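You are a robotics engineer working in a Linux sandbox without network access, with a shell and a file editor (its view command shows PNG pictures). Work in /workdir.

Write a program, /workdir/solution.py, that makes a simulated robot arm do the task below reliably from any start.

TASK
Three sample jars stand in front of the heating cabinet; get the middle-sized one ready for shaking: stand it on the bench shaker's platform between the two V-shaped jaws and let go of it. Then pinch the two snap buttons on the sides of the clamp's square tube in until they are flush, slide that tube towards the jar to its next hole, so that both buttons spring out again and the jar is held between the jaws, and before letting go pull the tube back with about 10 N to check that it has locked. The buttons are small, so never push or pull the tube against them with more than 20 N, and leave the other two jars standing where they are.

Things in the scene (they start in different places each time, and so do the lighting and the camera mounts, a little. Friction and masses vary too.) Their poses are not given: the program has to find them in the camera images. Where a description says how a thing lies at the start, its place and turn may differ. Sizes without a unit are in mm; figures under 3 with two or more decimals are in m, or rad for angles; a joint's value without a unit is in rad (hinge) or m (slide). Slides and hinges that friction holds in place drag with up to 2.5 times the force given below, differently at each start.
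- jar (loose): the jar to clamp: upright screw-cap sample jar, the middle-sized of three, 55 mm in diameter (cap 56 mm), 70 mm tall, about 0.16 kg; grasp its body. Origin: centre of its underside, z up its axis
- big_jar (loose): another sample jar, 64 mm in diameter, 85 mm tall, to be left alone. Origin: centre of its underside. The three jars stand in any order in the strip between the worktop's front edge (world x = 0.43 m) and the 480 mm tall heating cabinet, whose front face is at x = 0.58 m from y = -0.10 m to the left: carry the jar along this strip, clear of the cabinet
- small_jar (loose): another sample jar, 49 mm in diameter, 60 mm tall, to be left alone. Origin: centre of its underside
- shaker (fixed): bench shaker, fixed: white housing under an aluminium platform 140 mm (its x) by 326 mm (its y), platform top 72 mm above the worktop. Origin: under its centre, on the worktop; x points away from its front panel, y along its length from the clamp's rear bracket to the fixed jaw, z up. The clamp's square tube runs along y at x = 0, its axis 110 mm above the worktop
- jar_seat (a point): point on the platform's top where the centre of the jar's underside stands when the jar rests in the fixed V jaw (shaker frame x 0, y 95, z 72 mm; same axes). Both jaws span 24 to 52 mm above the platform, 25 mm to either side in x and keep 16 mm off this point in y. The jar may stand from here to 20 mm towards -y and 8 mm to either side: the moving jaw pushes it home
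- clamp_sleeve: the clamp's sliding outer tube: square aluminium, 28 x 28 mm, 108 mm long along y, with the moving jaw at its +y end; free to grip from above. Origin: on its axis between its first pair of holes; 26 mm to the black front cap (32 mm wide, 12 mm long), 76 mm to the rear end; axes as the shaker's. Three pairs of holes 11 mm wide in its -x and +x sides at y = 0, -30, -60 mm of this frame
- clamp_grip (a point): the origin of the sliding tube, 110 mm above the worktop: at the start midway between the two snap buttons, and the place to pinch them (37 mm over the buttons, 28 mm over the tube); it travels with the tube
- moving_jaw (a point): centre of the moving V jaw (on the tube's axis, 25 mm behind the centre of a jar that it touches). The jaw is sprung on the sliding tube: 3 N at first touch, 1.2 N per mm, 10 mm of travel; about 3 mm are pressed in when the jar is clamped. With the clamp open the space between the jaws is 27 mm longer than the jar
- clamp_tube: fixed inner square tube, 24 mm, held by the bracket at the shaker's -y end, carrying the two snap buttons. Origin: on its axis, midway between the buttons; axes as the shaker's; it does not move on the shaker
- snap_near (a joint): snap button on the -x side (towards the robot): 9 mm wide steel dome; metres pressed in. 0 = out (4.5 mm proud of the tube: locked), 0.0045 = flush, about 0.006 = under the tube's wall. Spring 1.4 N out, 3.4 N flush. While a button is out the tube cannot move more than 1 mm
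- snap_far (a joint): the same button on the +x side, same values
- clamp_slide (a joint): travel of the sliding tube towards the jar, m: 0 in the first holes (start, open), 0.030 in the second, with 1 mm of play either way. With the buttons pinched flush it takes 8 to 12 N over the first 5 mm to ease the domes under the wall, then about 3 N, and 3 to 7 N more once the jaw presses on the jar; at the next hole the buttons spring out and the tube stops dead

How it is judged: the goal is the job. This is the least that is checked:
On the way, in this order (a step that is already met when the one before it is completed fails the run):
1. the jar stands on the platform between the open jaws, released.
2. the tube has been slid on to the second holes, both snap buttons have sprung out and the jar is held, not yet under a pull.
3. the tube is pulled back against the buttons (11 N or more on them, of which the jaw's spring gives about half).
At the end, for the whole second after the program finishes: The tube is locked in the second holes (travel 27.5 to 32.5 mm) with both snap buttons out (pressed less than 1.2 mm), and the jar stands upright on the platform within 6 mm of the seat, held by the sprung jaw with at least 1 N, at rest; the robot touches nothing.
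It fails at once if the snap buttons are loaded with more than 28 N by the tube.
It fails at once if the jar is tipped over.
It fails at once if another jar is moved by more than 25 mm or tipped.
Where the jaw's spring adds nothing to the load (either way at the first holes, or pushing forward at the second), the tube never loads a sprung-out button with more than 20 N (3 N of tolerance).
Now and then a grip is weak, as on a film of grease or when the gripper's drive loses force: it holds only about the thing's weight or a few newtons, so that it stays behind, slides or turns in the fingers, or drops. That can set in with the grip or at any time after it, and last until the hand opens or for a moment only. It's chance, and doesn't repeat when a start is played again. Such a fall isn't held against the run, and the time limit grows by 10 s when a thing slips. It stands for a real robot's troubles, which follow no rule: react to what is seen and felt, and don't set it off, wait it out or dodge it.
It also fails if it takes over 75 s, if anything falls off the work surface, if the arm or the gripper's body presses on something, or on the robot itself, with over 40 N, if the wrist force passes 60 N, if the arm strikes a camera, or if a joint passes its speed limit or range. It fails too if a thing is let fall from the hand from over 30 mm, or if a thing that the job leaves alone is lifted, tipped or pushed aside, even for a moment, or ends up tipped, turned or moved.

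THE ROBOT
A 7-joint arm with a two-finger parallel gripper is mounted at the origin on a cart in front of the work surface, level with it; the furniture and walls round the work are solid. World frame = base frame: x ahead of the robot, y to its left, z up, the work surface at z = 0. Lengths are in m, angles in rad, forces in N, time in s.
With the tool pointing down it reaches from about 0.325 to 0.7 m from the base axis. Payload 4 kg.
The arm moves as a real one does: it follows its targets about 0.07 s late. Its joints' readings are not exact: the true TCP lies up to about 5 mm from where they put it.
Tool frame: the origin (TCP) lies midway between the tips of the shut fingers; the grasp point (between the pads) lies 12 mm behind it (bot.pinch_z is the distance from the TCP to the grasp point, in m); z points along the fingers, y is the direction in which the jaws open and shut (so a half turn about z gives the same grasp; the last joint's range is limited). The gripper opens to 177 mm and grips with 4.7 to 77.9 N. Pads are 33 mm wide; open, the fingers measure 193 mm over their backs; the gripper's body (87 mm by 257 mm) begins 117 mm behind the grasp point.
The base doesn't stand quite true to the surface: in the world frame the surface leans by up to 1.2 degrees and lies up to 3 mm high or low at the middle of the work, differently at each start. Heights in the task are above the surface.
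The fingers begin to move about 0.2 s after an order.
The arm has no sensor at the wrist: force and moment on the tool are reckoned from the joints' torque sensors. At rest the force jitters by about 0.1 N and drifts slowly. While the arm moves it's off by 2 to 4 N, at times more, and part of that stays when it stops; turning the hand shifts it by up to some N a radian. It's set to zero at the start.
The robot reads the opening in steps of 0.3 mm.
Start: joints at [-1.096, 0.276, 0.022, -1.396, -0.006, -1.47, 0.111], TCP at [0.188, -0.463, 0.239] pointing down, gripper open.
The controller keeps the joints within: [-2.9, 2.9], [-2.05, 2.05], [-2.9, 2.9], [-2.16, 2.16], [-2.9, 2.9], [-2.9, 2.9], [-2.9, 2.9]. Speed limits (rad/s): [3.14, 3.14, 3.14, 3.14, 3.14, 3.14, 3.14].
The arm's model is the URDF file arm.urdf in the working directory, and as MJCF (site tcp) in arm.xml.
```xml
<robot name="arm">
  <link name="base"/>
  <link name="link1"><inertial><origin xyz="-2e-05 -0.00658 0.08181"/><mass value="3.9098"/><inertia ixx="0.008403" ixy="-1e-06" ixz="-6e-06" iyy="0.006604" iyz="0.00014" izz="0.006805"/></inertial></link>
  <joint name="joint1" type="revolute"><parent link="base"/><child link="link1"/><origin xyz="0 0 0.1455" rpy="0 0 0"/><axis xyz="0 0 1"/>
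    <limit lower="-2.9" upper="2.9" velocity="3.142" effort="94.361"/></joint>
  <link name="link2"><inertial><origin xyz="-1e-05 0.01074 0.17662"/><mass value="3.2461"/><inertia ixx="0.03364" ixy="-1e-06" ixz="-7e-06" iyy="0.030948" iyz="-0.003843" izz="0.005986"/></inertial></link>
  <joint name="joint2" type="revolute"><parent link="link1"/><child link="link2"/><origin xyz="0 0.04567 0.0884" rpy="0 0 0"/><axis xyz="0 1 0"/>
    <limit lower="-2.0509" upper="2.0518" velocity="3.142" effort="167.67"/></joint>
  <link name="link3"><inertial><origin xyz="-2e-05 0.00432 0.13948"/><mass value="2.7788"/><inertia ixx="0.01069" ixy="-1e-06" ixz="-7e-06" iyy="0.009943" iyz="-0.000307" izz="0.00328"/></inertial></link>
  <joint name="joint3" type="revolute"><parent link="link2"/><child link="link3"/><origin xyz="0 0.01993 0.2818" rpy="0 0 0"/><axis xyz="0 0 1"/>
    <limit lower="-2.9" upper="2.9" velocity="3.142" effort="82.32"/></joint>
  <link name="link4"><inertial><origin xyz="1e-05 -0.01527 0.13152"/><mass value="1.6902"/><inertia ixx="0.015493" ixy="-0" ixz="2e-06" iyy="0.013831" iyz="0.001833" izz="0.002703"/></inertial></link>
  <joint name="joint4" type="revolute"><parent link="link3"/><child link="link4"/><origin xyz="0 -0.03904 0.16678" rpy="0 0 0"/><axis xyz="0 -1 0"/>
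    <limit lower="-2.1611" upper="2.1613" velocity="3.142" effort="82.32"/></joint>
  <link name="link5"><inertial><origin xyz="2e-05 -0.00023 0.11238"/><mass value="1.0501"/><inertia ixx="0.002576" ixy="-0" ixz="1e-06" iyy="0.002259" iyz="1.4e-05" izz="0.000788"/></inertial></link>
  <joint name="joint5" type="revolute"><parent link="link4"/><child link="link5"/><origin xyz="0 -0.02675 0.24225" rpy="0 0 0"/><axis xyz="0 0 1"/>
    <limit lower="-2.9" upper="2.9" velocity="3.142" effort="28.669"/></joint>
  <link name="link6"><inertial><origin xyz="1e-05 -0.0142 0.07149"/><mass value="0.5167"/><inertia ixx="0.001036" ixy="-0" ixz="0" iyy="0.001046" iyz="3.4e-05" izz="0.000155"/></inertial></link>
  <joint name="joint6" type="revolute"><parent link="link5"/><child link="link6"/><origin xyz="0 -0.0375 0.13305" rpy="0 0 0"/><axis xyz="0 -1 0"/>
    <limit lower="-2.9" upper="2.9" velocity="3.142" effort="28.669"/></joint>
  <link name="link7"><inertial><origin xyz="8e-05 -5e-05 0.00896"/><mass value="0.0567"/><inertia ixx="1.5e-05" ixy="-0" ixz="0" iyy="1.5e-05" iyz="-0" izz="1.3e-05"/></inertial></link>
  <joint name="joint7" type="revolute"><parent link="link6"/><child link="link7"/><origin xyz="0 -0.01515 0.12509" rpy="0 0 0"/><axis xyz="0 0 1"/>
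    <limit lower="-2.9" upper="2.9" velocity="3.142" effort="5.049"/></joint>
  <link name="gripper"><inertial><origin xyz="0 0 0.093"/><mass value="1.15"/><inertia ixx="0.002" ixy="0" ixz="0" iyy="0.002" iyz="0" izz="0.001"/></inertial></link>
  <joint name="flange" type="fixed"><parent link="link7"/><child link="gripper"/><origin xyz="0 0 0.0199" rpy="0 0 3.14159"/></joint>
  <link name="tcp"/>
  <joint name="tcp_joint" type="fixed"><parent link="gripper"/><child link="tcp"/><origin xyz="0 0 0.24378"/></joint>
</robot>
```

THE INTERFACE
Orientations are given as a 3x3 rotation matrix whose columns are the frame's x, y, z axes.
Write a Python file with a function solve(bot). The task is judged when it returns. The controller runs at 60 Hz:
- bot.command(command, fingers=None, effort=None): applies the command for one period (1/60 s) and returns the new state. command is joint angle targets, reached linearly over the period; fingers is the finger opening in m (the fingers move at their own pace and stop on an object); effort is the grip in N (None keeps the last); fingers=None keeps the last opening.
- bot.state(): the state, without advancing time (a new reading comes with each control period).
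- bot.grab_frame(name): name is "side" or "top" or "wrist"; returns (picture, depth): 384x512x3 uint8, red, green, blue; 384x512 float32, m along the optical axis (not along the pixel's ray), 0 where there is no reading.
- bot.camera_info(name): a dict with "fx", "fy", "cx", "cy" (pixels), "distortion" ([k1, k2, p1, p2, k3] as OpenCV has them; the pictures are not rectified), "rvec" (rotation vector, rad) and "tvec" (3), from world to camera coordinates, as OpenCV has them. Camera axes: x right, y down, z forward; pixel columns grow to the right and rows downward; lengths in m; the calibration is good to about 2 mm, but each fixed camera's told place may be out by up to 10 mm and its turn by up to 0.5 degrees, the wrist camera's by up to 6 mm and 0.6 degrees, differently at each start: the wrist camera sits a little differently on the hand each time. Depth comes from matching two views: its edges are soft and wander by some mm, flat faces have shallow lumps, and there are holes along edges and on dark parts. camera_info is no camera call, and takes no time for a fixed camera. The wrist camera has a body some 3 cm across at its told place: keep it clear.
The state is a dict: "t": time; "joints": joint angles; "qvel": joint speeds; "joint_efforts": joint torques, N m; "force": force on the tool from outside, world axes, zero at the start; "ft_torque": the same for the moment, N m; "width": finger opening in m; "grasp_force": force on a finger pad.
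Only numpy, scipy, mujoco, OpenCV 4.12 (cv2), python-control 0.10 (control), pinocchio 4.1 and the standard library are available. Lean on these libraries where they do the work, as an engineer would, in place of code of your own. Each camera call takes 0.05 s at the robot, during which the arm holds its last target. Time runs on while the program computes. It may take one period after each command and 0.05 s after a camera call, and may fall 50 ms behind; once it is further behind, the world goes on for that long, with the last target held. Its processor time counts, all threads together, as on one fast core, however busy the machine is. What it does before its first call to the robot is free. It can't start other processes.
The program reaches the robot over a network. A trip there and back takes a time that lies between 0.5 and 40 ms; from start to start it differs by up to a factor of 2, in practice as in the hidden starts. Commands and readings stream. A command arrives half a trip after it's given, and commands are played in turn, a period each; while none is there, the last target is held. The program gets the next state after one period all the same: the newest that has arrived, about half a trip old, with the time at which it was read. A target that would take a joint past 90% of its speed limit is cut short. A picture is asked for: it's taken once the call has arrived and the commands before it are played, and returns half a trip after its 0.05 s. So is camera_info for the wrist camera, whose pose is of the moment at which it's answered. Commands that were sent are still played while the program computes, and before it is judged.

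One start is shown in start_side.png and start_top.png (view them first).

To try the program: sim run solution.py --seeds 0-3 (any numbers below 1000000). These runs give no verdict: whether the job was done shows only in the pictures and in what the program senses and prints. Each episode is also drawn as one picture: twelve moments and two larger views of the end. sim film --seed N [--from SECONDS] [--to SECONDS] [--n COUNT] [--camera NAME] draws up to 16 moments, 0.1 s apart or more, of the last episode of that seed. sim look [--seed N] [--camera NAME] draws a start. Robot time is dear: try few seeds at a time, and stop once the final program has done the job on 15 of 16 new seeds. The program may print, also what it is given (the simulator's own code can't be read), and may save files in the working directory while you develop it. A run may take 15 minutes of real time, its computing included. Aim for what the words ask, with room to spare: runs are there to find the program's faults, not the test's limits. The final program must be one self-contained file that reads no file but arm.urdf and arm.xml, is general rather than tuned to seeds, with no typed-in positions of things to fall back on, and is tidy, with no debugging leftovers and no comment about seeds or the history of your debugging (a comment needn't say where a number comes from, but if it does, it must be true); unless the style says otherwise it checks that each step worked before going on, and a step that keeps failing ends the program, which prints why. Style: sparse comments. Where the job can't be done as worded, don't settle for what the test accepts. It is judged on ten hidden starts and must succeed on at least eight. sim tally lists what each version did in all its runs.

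View /workdir/start_side.png

View /workdir/start_top.png

```bash
cd /workdir; ls -la; cat arm.xml; sim --help; nproc; python -V
```

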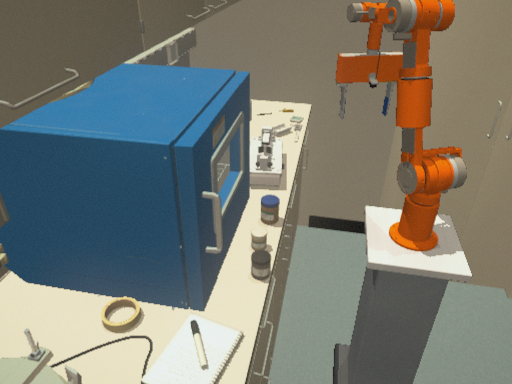

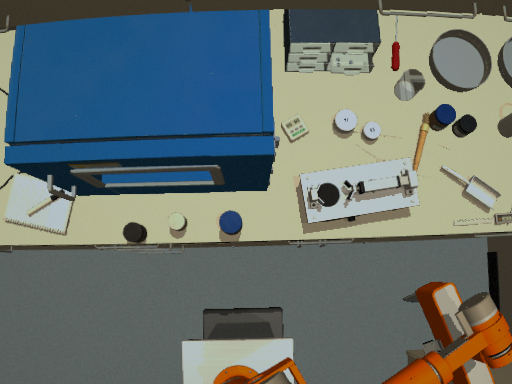

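```text
total 572
drwxr-xr-x  3 agent agent   4096 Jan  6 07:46 .
drwxr-xr-x 23 root  root    4096 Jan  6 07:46 ..
-rw-r--r--  1 agent agent   3474 Jan  1  1970 arm.urdf
-rw-r--r--  1 agent agent   2416 Jan  1  1970 arm.xml
drwxr-xr-x  2 agent agent   4096 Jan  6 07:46 pics
-rw-r--r--  1 agent agent 293697 Jan  1  1970 start_side.png
-rw-r--r--  1 agent agent 268048 Jan  1  1970 start_top.png
<mujoco model="arm">
  <compiler angle="radian" eulerseq="XYZ"/>
  <worldbody>
    <body name="link1" pos="0 0 0.1455" euler="0 0 0">
      <joint name="joint1" axis="0 0 1" range="-2.9 2.9" armature="0.491"/>
      <inertial pos="-2e-05 -0.00658 0.08181" mass="3.9098" fullinertia="0.008403 0.006604 0.006805 -1e-06 -6e-06 0.00014"/>
      <body name="link2" pos="0 0.04567 0.0884" euler="0 0 0">
        <joint name="joint2" axis="0 1 0" range="-2.0509 2.0518" armature="0.899"/>
        <inertial pos="-1e-05 0.01074 0.17662" mass="3.2461" fullinertia="0.03364 0.030948 0.005986 -1e-06 -7e-06 -0.003843"/>
        <body name="link3" pos="0 0.01993 0.2818" euler="0 0 0">
          <joint name="joint3" axis="0 0 1" range="-2.9 2.9" armature="0.234"/>
          <inertial pos="-2e-05 0.00432 0.13948" mass="2.7788" fullinertia="0.01069 0.009943 0.00328 -1e-06 -7e-06 -0.000307"/>
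          <body name="link4" pos="0 -0.03904 0.16678" euler="0 0 0">
            <joint name="joint4" axis="0 -1 0" range="-2.1611 2.1613" armature="0.274"/>
            <inertial pos="1e-05 -0.01527 0.13152" mass="1.6902" fullinertia="0.015493 0.013831 0.002703 -0 2e-06 0.001833"/>
            <body name="link5" pos="0 -0.02675 0.24225" euler="0 0 0">
              <joint name="joint5" axis="0 0 1" range="-2.9 2.9" armature="0.0426"/>
              <inertial pos="2e-05 -0.00023 0.11238" mass="1.0501" fullinertia="0.002576 0.002259 0.000788 -0 1e-06 1.4e-05"/>
              <body name="link6" pos="0 -0.0375 0.13305" euler="0 0 0">
                <joint name="joint6" axis="0 -1 0" range="-2.9 2.9" armature="0.0416"/>
                <inertial pos="1e-05 -0.0142 0.07149" mass="0.5167" fullinertia="0.001036 0.001046 0.000155 -0 0 3.4e-05"/>
                <body name="link7" pos="0 -0.01515 0.12509" euler="0 0 0">
                  <joint name="joint7" axis="0 0 1" range="-2.9 2.9" armature="0.0058"/>
                  <inertial pos="8e-05 -5e-05 0.00896" mass="0.0567" fullinertia="1.5e-05 1.5e-05 1.3e-05 -0 0 -0"/>
                  <body name="gripper" pos="0 0 0.0199" euler="0 0 3.14159">
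                    <inertial pos="0 0 0.093" mass="1.15" diaginertia="0.002 0.002 0.001"/>
                    <site name="tcp" pos="0 0 0.24378"/>
                  </body>
                </body>
              </body>
            </body>
          </body>
        </body>
      </body>
    </body>
  </worldbody>
</mujoco>usage: sim [-h] {run,look,film,tally} ...

positional arguments:
  {run,look,film,tally}

options:
  -h, --help            show this help message and exit
4
Python 3.13.15
```

```bash
cd /workdir; sim run --help; sim look --help; sim film --help; sim tally --help; ls pics; sim look --seed 1 --camera wrist; sim look --seed 1; sim look --seed 2 --camera top;  ls pics
```

```text
usage: sim run [-h] [--seeds SEEDS] [--film] program

positional arguments:
  program

options:
  -h, --help     show this help message and exit
  --seeds SEEDS
  --film
usage: sim look [-h] [--seed SEED] [--camera CAMERA]

options:
  -h, --help       show this help message and exit
  --seed SEED
  --camera CAMERA
usage: sim film [-h] [--seed SEED] [--from START] [--to STOP] [--n N]
                [--camera CAMERA]

options:
  -h, --help       show this help message and exit
  --seed SEED
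  --from START
  --to STOP
  --n N
  --camera CAMERA
usage: sim tally [-h] [program]

positional arguments:
  program

options:
  -h, --help  show this help message and exit
picture: /workdir/pics/look_1.png
picture: /workdir/pics/look_2.png
picture: /workdir/pics/look_3.png
look_1.png
look_2.png
look_3.png
```

View /workdir/pics/look_1.png

View /workdir/pics/look_2.png

View /workdir/pics/look_3.png

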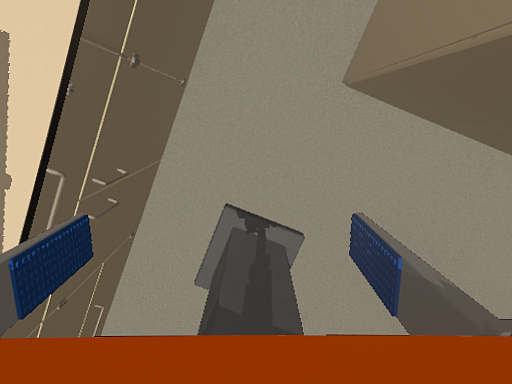

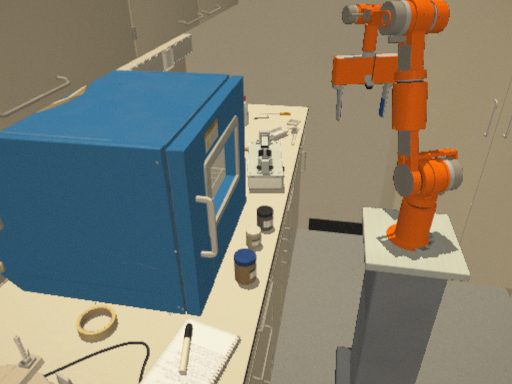

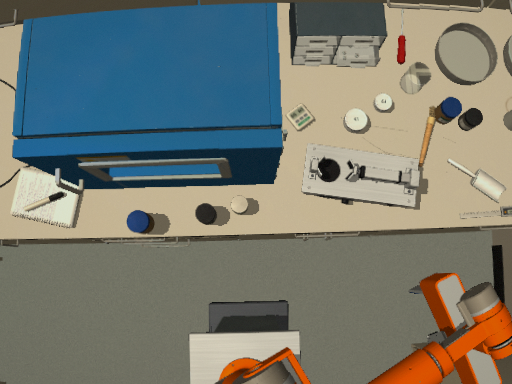

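```bash
cd /workdir; mkdir -p dev data; cat > dev/cap0.py <<'E'
import numpy as np, pickle, time
def solve(bot):
    d={}
    print(bot.state(), bot.pinch_z, [a for a in dir(bot) if not a.startswith('_')])
    for n in ('top','side','wrist'):
        d[n]=(bot.grab_frame(n),bot.camera_info(n))
        print(n,d[n][1], bot.state()['t'])
    d['state']=bot.state()
    import os
    k=len(os.listdir('/workdir/data'))
    pickle.dump(d,open(f'/workdir/data/c0_{k}.pkl','wb'))
E
sim run dev/cap0.py --seeds 0-2; ls data pics
```

```text
seed 0: ran (1.46 s)
  peaks (forces smoothed over 0.04 s; joint_speed as a share of its limit): {'wrist_N': 0.54, 'joint_speed': 0.0}
  printed:
    {'t': 0.0, 'joints': array([-1.09420275,  0.27973044,  0.02613749, -1.39998932, -0.00598804,
           -1.46794932,  0.11159743]), 'qvel': array([-0.00251608,  0.00339228, -0.00137881, -0.00357943,  0.00107642,
            0.00264619,  0.0003972 ]), 'joint_efforts': array([-9.27694409e-02, -2.12975171e+01, -1.01263238e+00,  1.16335561e+01,
           -1.68529667e+00,  1.20953696e-02,  1.78996304e-02]), 'force': array([0., 0., 0.]), 'ft_torque': array([-0.00151885, -0.00098245, -0.0022846 ]), 'grasp_force': 0.0, 'width': 0.177344} 0.0115 ['PlanningError', 'camera_info', 'command', 'grab_frame', 'pinch_z', 'state']
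    top {'fx': 489.9624846775861, 'fy': 489.9624846775861, 'cx': 252.62914677733795, 'cy': 195.59224530291831, 'distortion': array([-0.19856141,  0.        ,  0.        ,  0.        ,  0.        ]), 'rvec': array([ 2.1458012 , -2.14762   ,  0.13599728]), 'tvec': array([-0.02282297,  0.56168449,  1.33882047])} 0.05
    side {'fx': 408.4496016639381, 'fy': 408.4496016639381, 'cx': 255.23807992702416, 'cy': 191.94882893380608, 'distortion': array([0.00149947, 0.        , 0.        , 0.        , 0.        ]), 'rvec': array([ 0.25882338, -2.6275401 ,  1.49044243]), 'tvec': array([0.51190329, 0.15143349, 1.32622339])} 0.1083
    wrist {'fx': 338.57233088466523, 'fy': 338.57233088466523, 'cx': 252.0929864351521, 'cy': 193.9065669757848, 'distortion': array([0.03067172, 0.        , 0.        , 0.        , 0.        ]), 'rvec': array([-0.59661748,  3.01658493,  0.36379904]), 'tvec': array([-0.01642026,  0.45398459,  0.58275217])} 0.1583
seed 1: ran (1.46 s)
  peaks (forces smoothed over 0.04 s; joint_speed as a share of its limit): {'wrist_N': 0.77, 'joint_speed': 0.0}
  printed:
    {'t': 0.0, 'joints': array([-1.0980008 ,  0.27971226,  0.02594372, -1.40004243, -0.00423779,
           -1.46782997,  0.11314865]), 'qvel': array([-0.00014731,  0.00263157,  0.00278783, -0.0029618 ,  0.00221593,
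            0.00065091,  0.00045663]), 'joint_efforts': array([ 5.22296186e-01, -2.13414617e+01, -6.45068355e-01,  1.16901679e+01,
           -8.99634717e-01, -1.89792034e-02,  2.02900819e-02]), 'force': array([0., 0., 0.]), 'ft_torque': array([ 0.00225446, -0.00515811,  0.00152608]), 'grasp_force': 0.0, 'width': 0.177344} 0.0115 ['PlanningError', 'camera_info', 'command', 'grab_frame', 'pinch_z', 'state']
    top {'fx': 489.9624846775861, 'fy': 489.9624846775861, 'cx': 252.62914677733795, 'cy': 195.59224530291831, 'distortion': array([-0.19856141,  0.        ,  0.        ,  0.        ,  0.        ]), 'rvec': array([ 2.15383492, -2.19483632,  0.1084821 ]), 'tvec': array([-0.02520256,  0.52427574,  1.35035907])} 0.05
    side {'fx': 408.4496016639381, 'fy': 408.4496016639381, 'cx': 255.23807992702416, 'cy': 191.94882893380608, 'distortion': array([0.00149947, 0.        , 0.        , 0.        , 0.        ]), 'rvec': array([ 0.25577241, -2.65492427,  1.50093117]), 'tvec': array([0.50808317, 0.15462484, 1.35281903])} 0.1083
    wrist {'fx': 338.57233088466523, 'fy': 338.57233088466523, 'cx': 252.0929864351521, 'cy': 193.9065669757848, 'distortion': array([0.03067172, 0.        , 0.        , 0.        , 0.        ]), 'rvec': array([-0.58868789,  3.02033031,  0.36505983]), 'tvec': array([-0.01445737,  0.45384706,  0.58270069])} 0.1583
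seed 2: ran (1.46 s)
  peaks (forces smoothed over 0.04 s; joint_speed as a share of its limit): {'wrist_N': 0.57, 'joint_speed': 0.0}
  printed:
    {'t': 0.0, 'joints': array([-1.0941686 ,  0.27976773,  0.02613221, -1.39996695, -0.00610163,
           -1.46781235,  0.11116843]), 'qvel': array([ 0.00778046,  0.00394769,  0.00084554, -0.00374736, -0.00066962,
           -0.00019077, -0.00073302]), 'joint_efforts': array([-2.57963038e-01, -2.12747722e+01, -1.09923950e+00,  1.16170579e+01,
           -1.60292374e+00,  6.99753332e-02,  7.36994201e-03]), 'force': array([0., 0., 0.]), 'ft_torque': array([ 0.00056778,  0.00296214, -0.00161329]), 'grasp_force': 0.0, 'width': 0.177344} 0.0115 ['PlanningError', 'camera_info', 'command', 'grab_frame', 'pinch_z', 'state']
    top {'fx': 489.9624846775861, 'fy': 489.9624846775861, 'cx': 252.62914677733795, 'cy': 195.59224530291831, 'distortion': array([-0.19856141,  0.        ,  0.        ,  0.        ,  0.        ]), 'rvec': array([ 2.10718771, -2.17419776,  0.12651063]), 'tvec': array([-0.01729802,  0.54753871,  1.36230581])} 0.05
    side {'fx': 408.4496016639381, 'fy': 408.4496016639381, 'cx': 255.23807992702416, 'cy': 191.94882893380608, 'distortion': array([0.00149947, 0.        , 0.        , 0.        , 0.        ]), 'rvec': array([ 0.24446441, -2.62882635,  1.45923956]), 'tvec': array([0.5479213 , 0.13855449, 1.32885107])} 0.1083
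    wrist {'fx': 338.57233088466523, 'fy': 338.57233088466523, 'cx': 252.0929864351521, 'cy': 193.9065669757848, 'distortion': array([0.03067172, 0.        , 0.        , 0.        , 0.        ]), 'rvec': array([-0.59724774,  3.01634762,  0.36362004]), 'tvec': array([-0.01669032,  0.45403472,  0.58274472])} 0.1583
3 run
data:
c0_0.pkl
c0_1.pkl
c0_2.pkl

pics:
look_1.png
look_2.png
look_3.png
```

```bash
cd /workdir; python -c "import matplotlib; print(matplotlib.__version__)"; cat > dev/u.py <<'E'
import numpy as np, cv2, pickle, mujoco
np.set_printoptions(precision=4,suppress=True,linewidth=160)
M=mujoco.MjModel.from_xml_path('/workdir/arm.xml');D=mujoco.MjData(M)
def fk(q):
    D.qpos[:]=q;mujoco.mj_kinematics(M,D);return D.site_xpos[0].copy(),D.site_xmat[0].reshape(3,3).copy()
def cam(info):
    R=cv2.Rodrigues(np.array(info['rvec']))[0];return R.T,-R.T@info['tvec']
def cloud(depth,info):
    K=np.array([[info['fx'],0,info['cx']],[0,info['fy'],info['cy']],[0,0,1]])
    u,v=np.meshgrid(np.arange(512.),np.arange(384.))
    n=cv2.undistortPoints(np.stack([u,v],-1).reshape(-1,1,2),K,np.array(info['distortion'])).reshape(384,512,2)
    P=np.dstack([n,np.ones((384,512))])*depth[...,None]
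    R,c=cam(info);W=P@R.T+c;W[depth==0]=np.nan;return W
def col(z,lo,hi):
    a=cv2.applyColorMap((np.clip((np.nan_to_num(z)-lo)/(hi-lo),0,1)*255).astype(np.uint8),cv2.COLORMAP_TURBO);a[np.isnan(z)]=0;return a
E
cat > dev/v0.py <<'E'
from u import *
for k in range(3):
    d=pickle.load(open(f'/workdir/data/c0_{k}.pkl','rb'))
    p,R=fk(d['state']['joints']);Rc,c=cam(d['wrist'][1])
    print(p,R,'\ncam in tool',R.T@(c-p),'\n',R.T@Rc)
    print('top',cam(d['top'][1])[1],'side',cam(d['side'][1])[1])
(im,dp),info=d['top'];W=cloud(dp,info)
a=np.vstack([im[120:260,:,::-1],col(W[...,2],-.01,.15)[120:260],col(W[...,2],0.1,.5)[120:260]])
cv2.imwrite('/workdir/pics/a.png',cv2.resize(a,None,fx=3,fy=3,interpolation=cv2.INTER_NEAREST))
(im,dp),info=d['wrist'];W=cloud(dp,info);T=(W-p)@R
for uv in [(50,270),(80,230),(370,250),(360,225),(256,360),(256,340),(10,300),(480,330)]: print(uv,T[uv[1],uv[0]],dp[uv[1],uv[0]])
E
cd dev; python v0.py
```

View /workdir/pics/a.png

```text
3.11.2
[ 0.189  -0.462   0.2348] [[ 0.3756 -0.9268 -0.0003]
 [-0.9268 -0.3756  0.0068]
 [-0.0064 -0.0023 -1.    ]] 
cam in tool [ 0.0787  0.0172 -0.2239] 
 [[-0.0004 -0.9728 -0.2315]
 [ 1.     -0.0002 -0.0008]
 [ 0.0007 -0.2315  0.9728]]
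top [ 0.3926 -0.0281  1.3943] side [0.3098 1.1555 0.8252]
[ 0.1903 -0.4617  0.2349] [[ 0.3813 -0.9244 -0.0019]
 [-0.9244 -0.3814  0.0059]
 [-0.0061 -0.0005 -1.    ]] 
cam in tool [ 0.0787  0.0172 -0.2239] 
 [[-0.0004 -0.9728 -0.2314]
 [ 1.     -0.0003 -0.0008]
 [ 0.0007 -0.2314  0.9728]]
top [ 0.3543 -0.0588  1.4237] side [0.2995 1.1406 0.8335]
[ 0.1903 -0.4616  0.2349] [[ 0.3809 -0.9246 -0.0019]
 [-0.9246 -0.3809  0.006 ]
 [-0.0063 -0.0006 -1.    ]] 
cam in tool [ 0.0787  0.0172 -0.2239] 
 [[-0.0005 -0.9729 -0.2314]
 [ 1.     -0.0003 -0.0008]
 [ 0.0007 -0.2314  0.9729]]
top [ 0.3752 -0.0361  1.4023] side [0.2788 1.141  0.815 ]
(50, 270) [-0.0001 -0.0869 -0.0615] 0.17631775
(80, 230) [ 0.0091 -0.0879 -0.0264] 0.20824899
(370, 250) [-0.0046  0.0907 -0.0253] 0.21241976
(360, 225) [nan nan nan] 0.0
(256, 360) [ 0.0245  0.018  -0.1578] 0.07681721
(256, 340) [nan nan nan] 0.0
(10, 300) [-0.0021 -0.0899 -0.0866] 0.15234436
(480, 330) [ 0.0077  0.0933 -0.1222] 0.11528192
```

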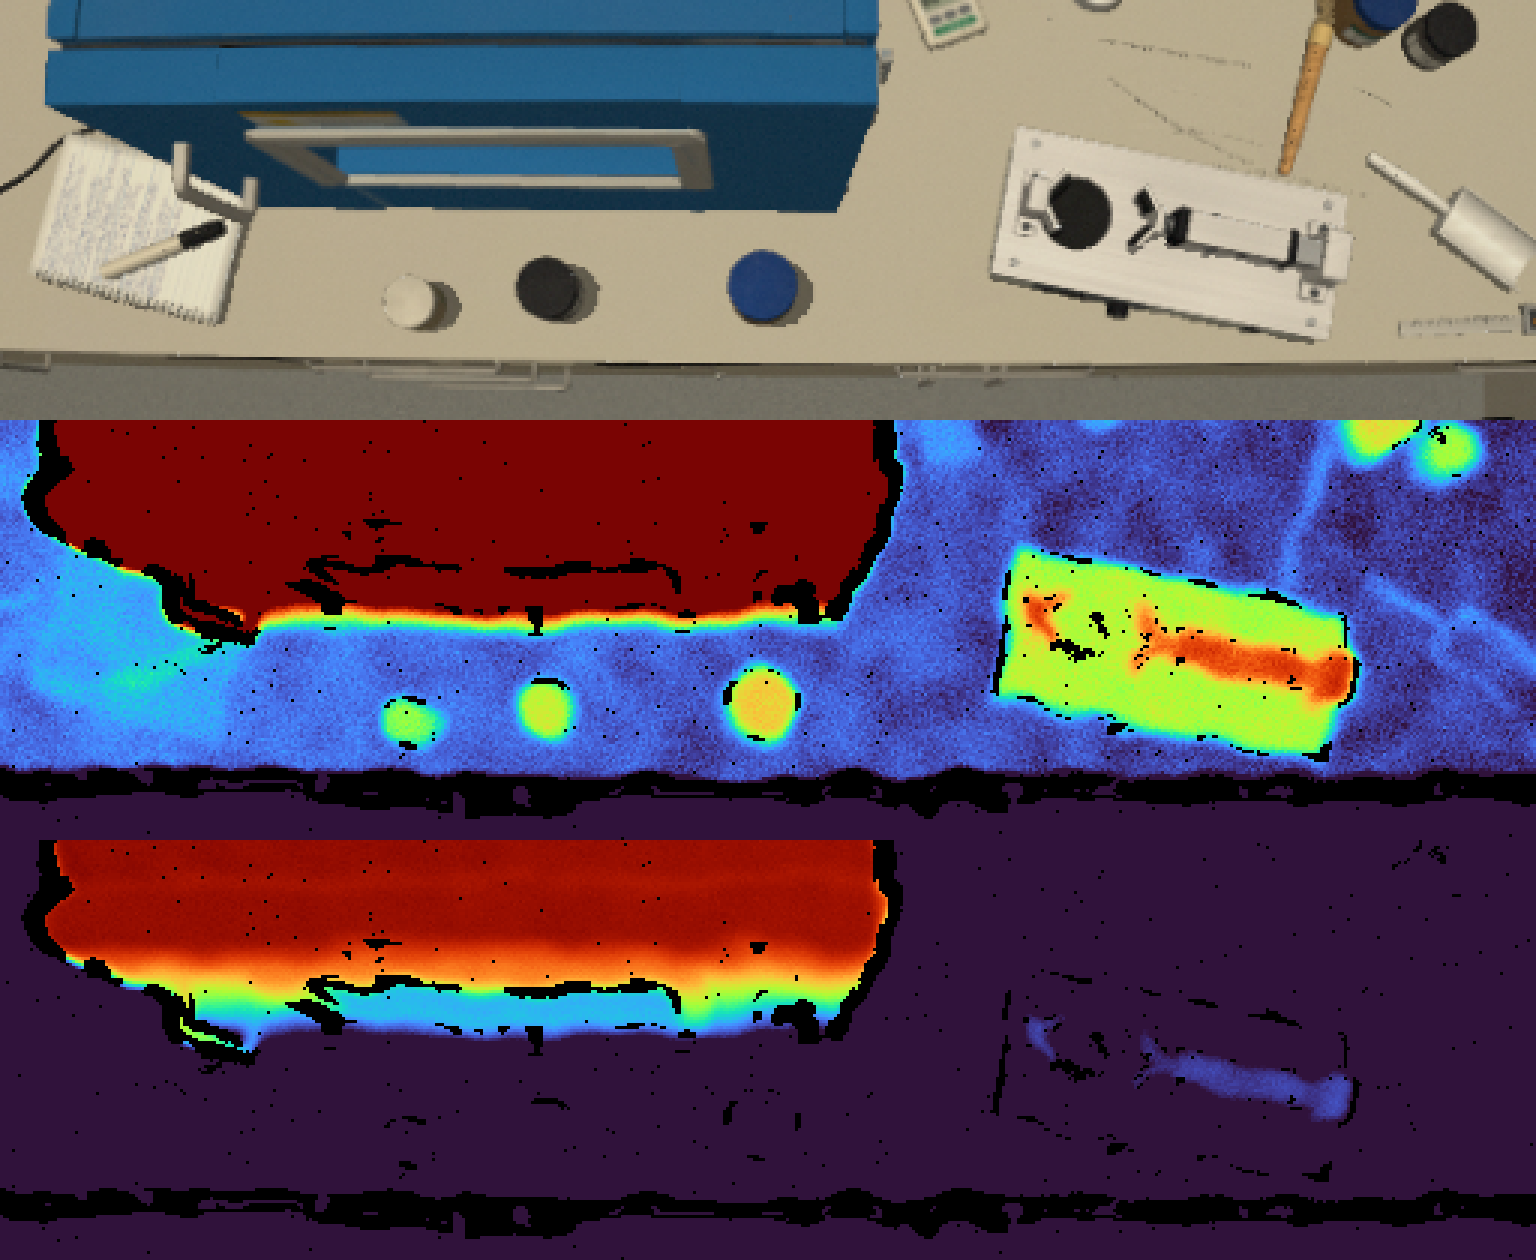

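```bash
cd /workdir/dev; cat > v1.py <<'E'
from u import *
import matplotlib; matplotlib.use('Agg'); import matplotlib.pyplot as plt
f,ax=plt.subplots(2,3,figsize=(18,13))
for k in range(3):
    d=pickle.load(open(f'/workdir/data/c0_{k}.pkl','rb'))
    for n,c in (('top','r'),('side','b')):
        (im,dp),info=d[n];W=cloud(dp,info).reshape(-1,3)
        m=(W[:,0]>.38)&(W[:,0]<.7)&(W[:,2]>-.02)&(W[:,1]>-.6)&(W[:,1]<.6)
        h=m&(W[:,2]>.035)
        ax[0,k].plot(W[h,0],W[h,1],c+',');ax[0,k].grid(True)
        h=m&(W[:,1]>-.15)
        ax[1,k].plot(W[h,0],W[h,2],c+',');ax[1,k].grid(True)
plt.tight_layout();plt.savefig('/workdir/pics/a.png',dpi=80)
E
python v1.py
```

View /workdir/pics/a.png

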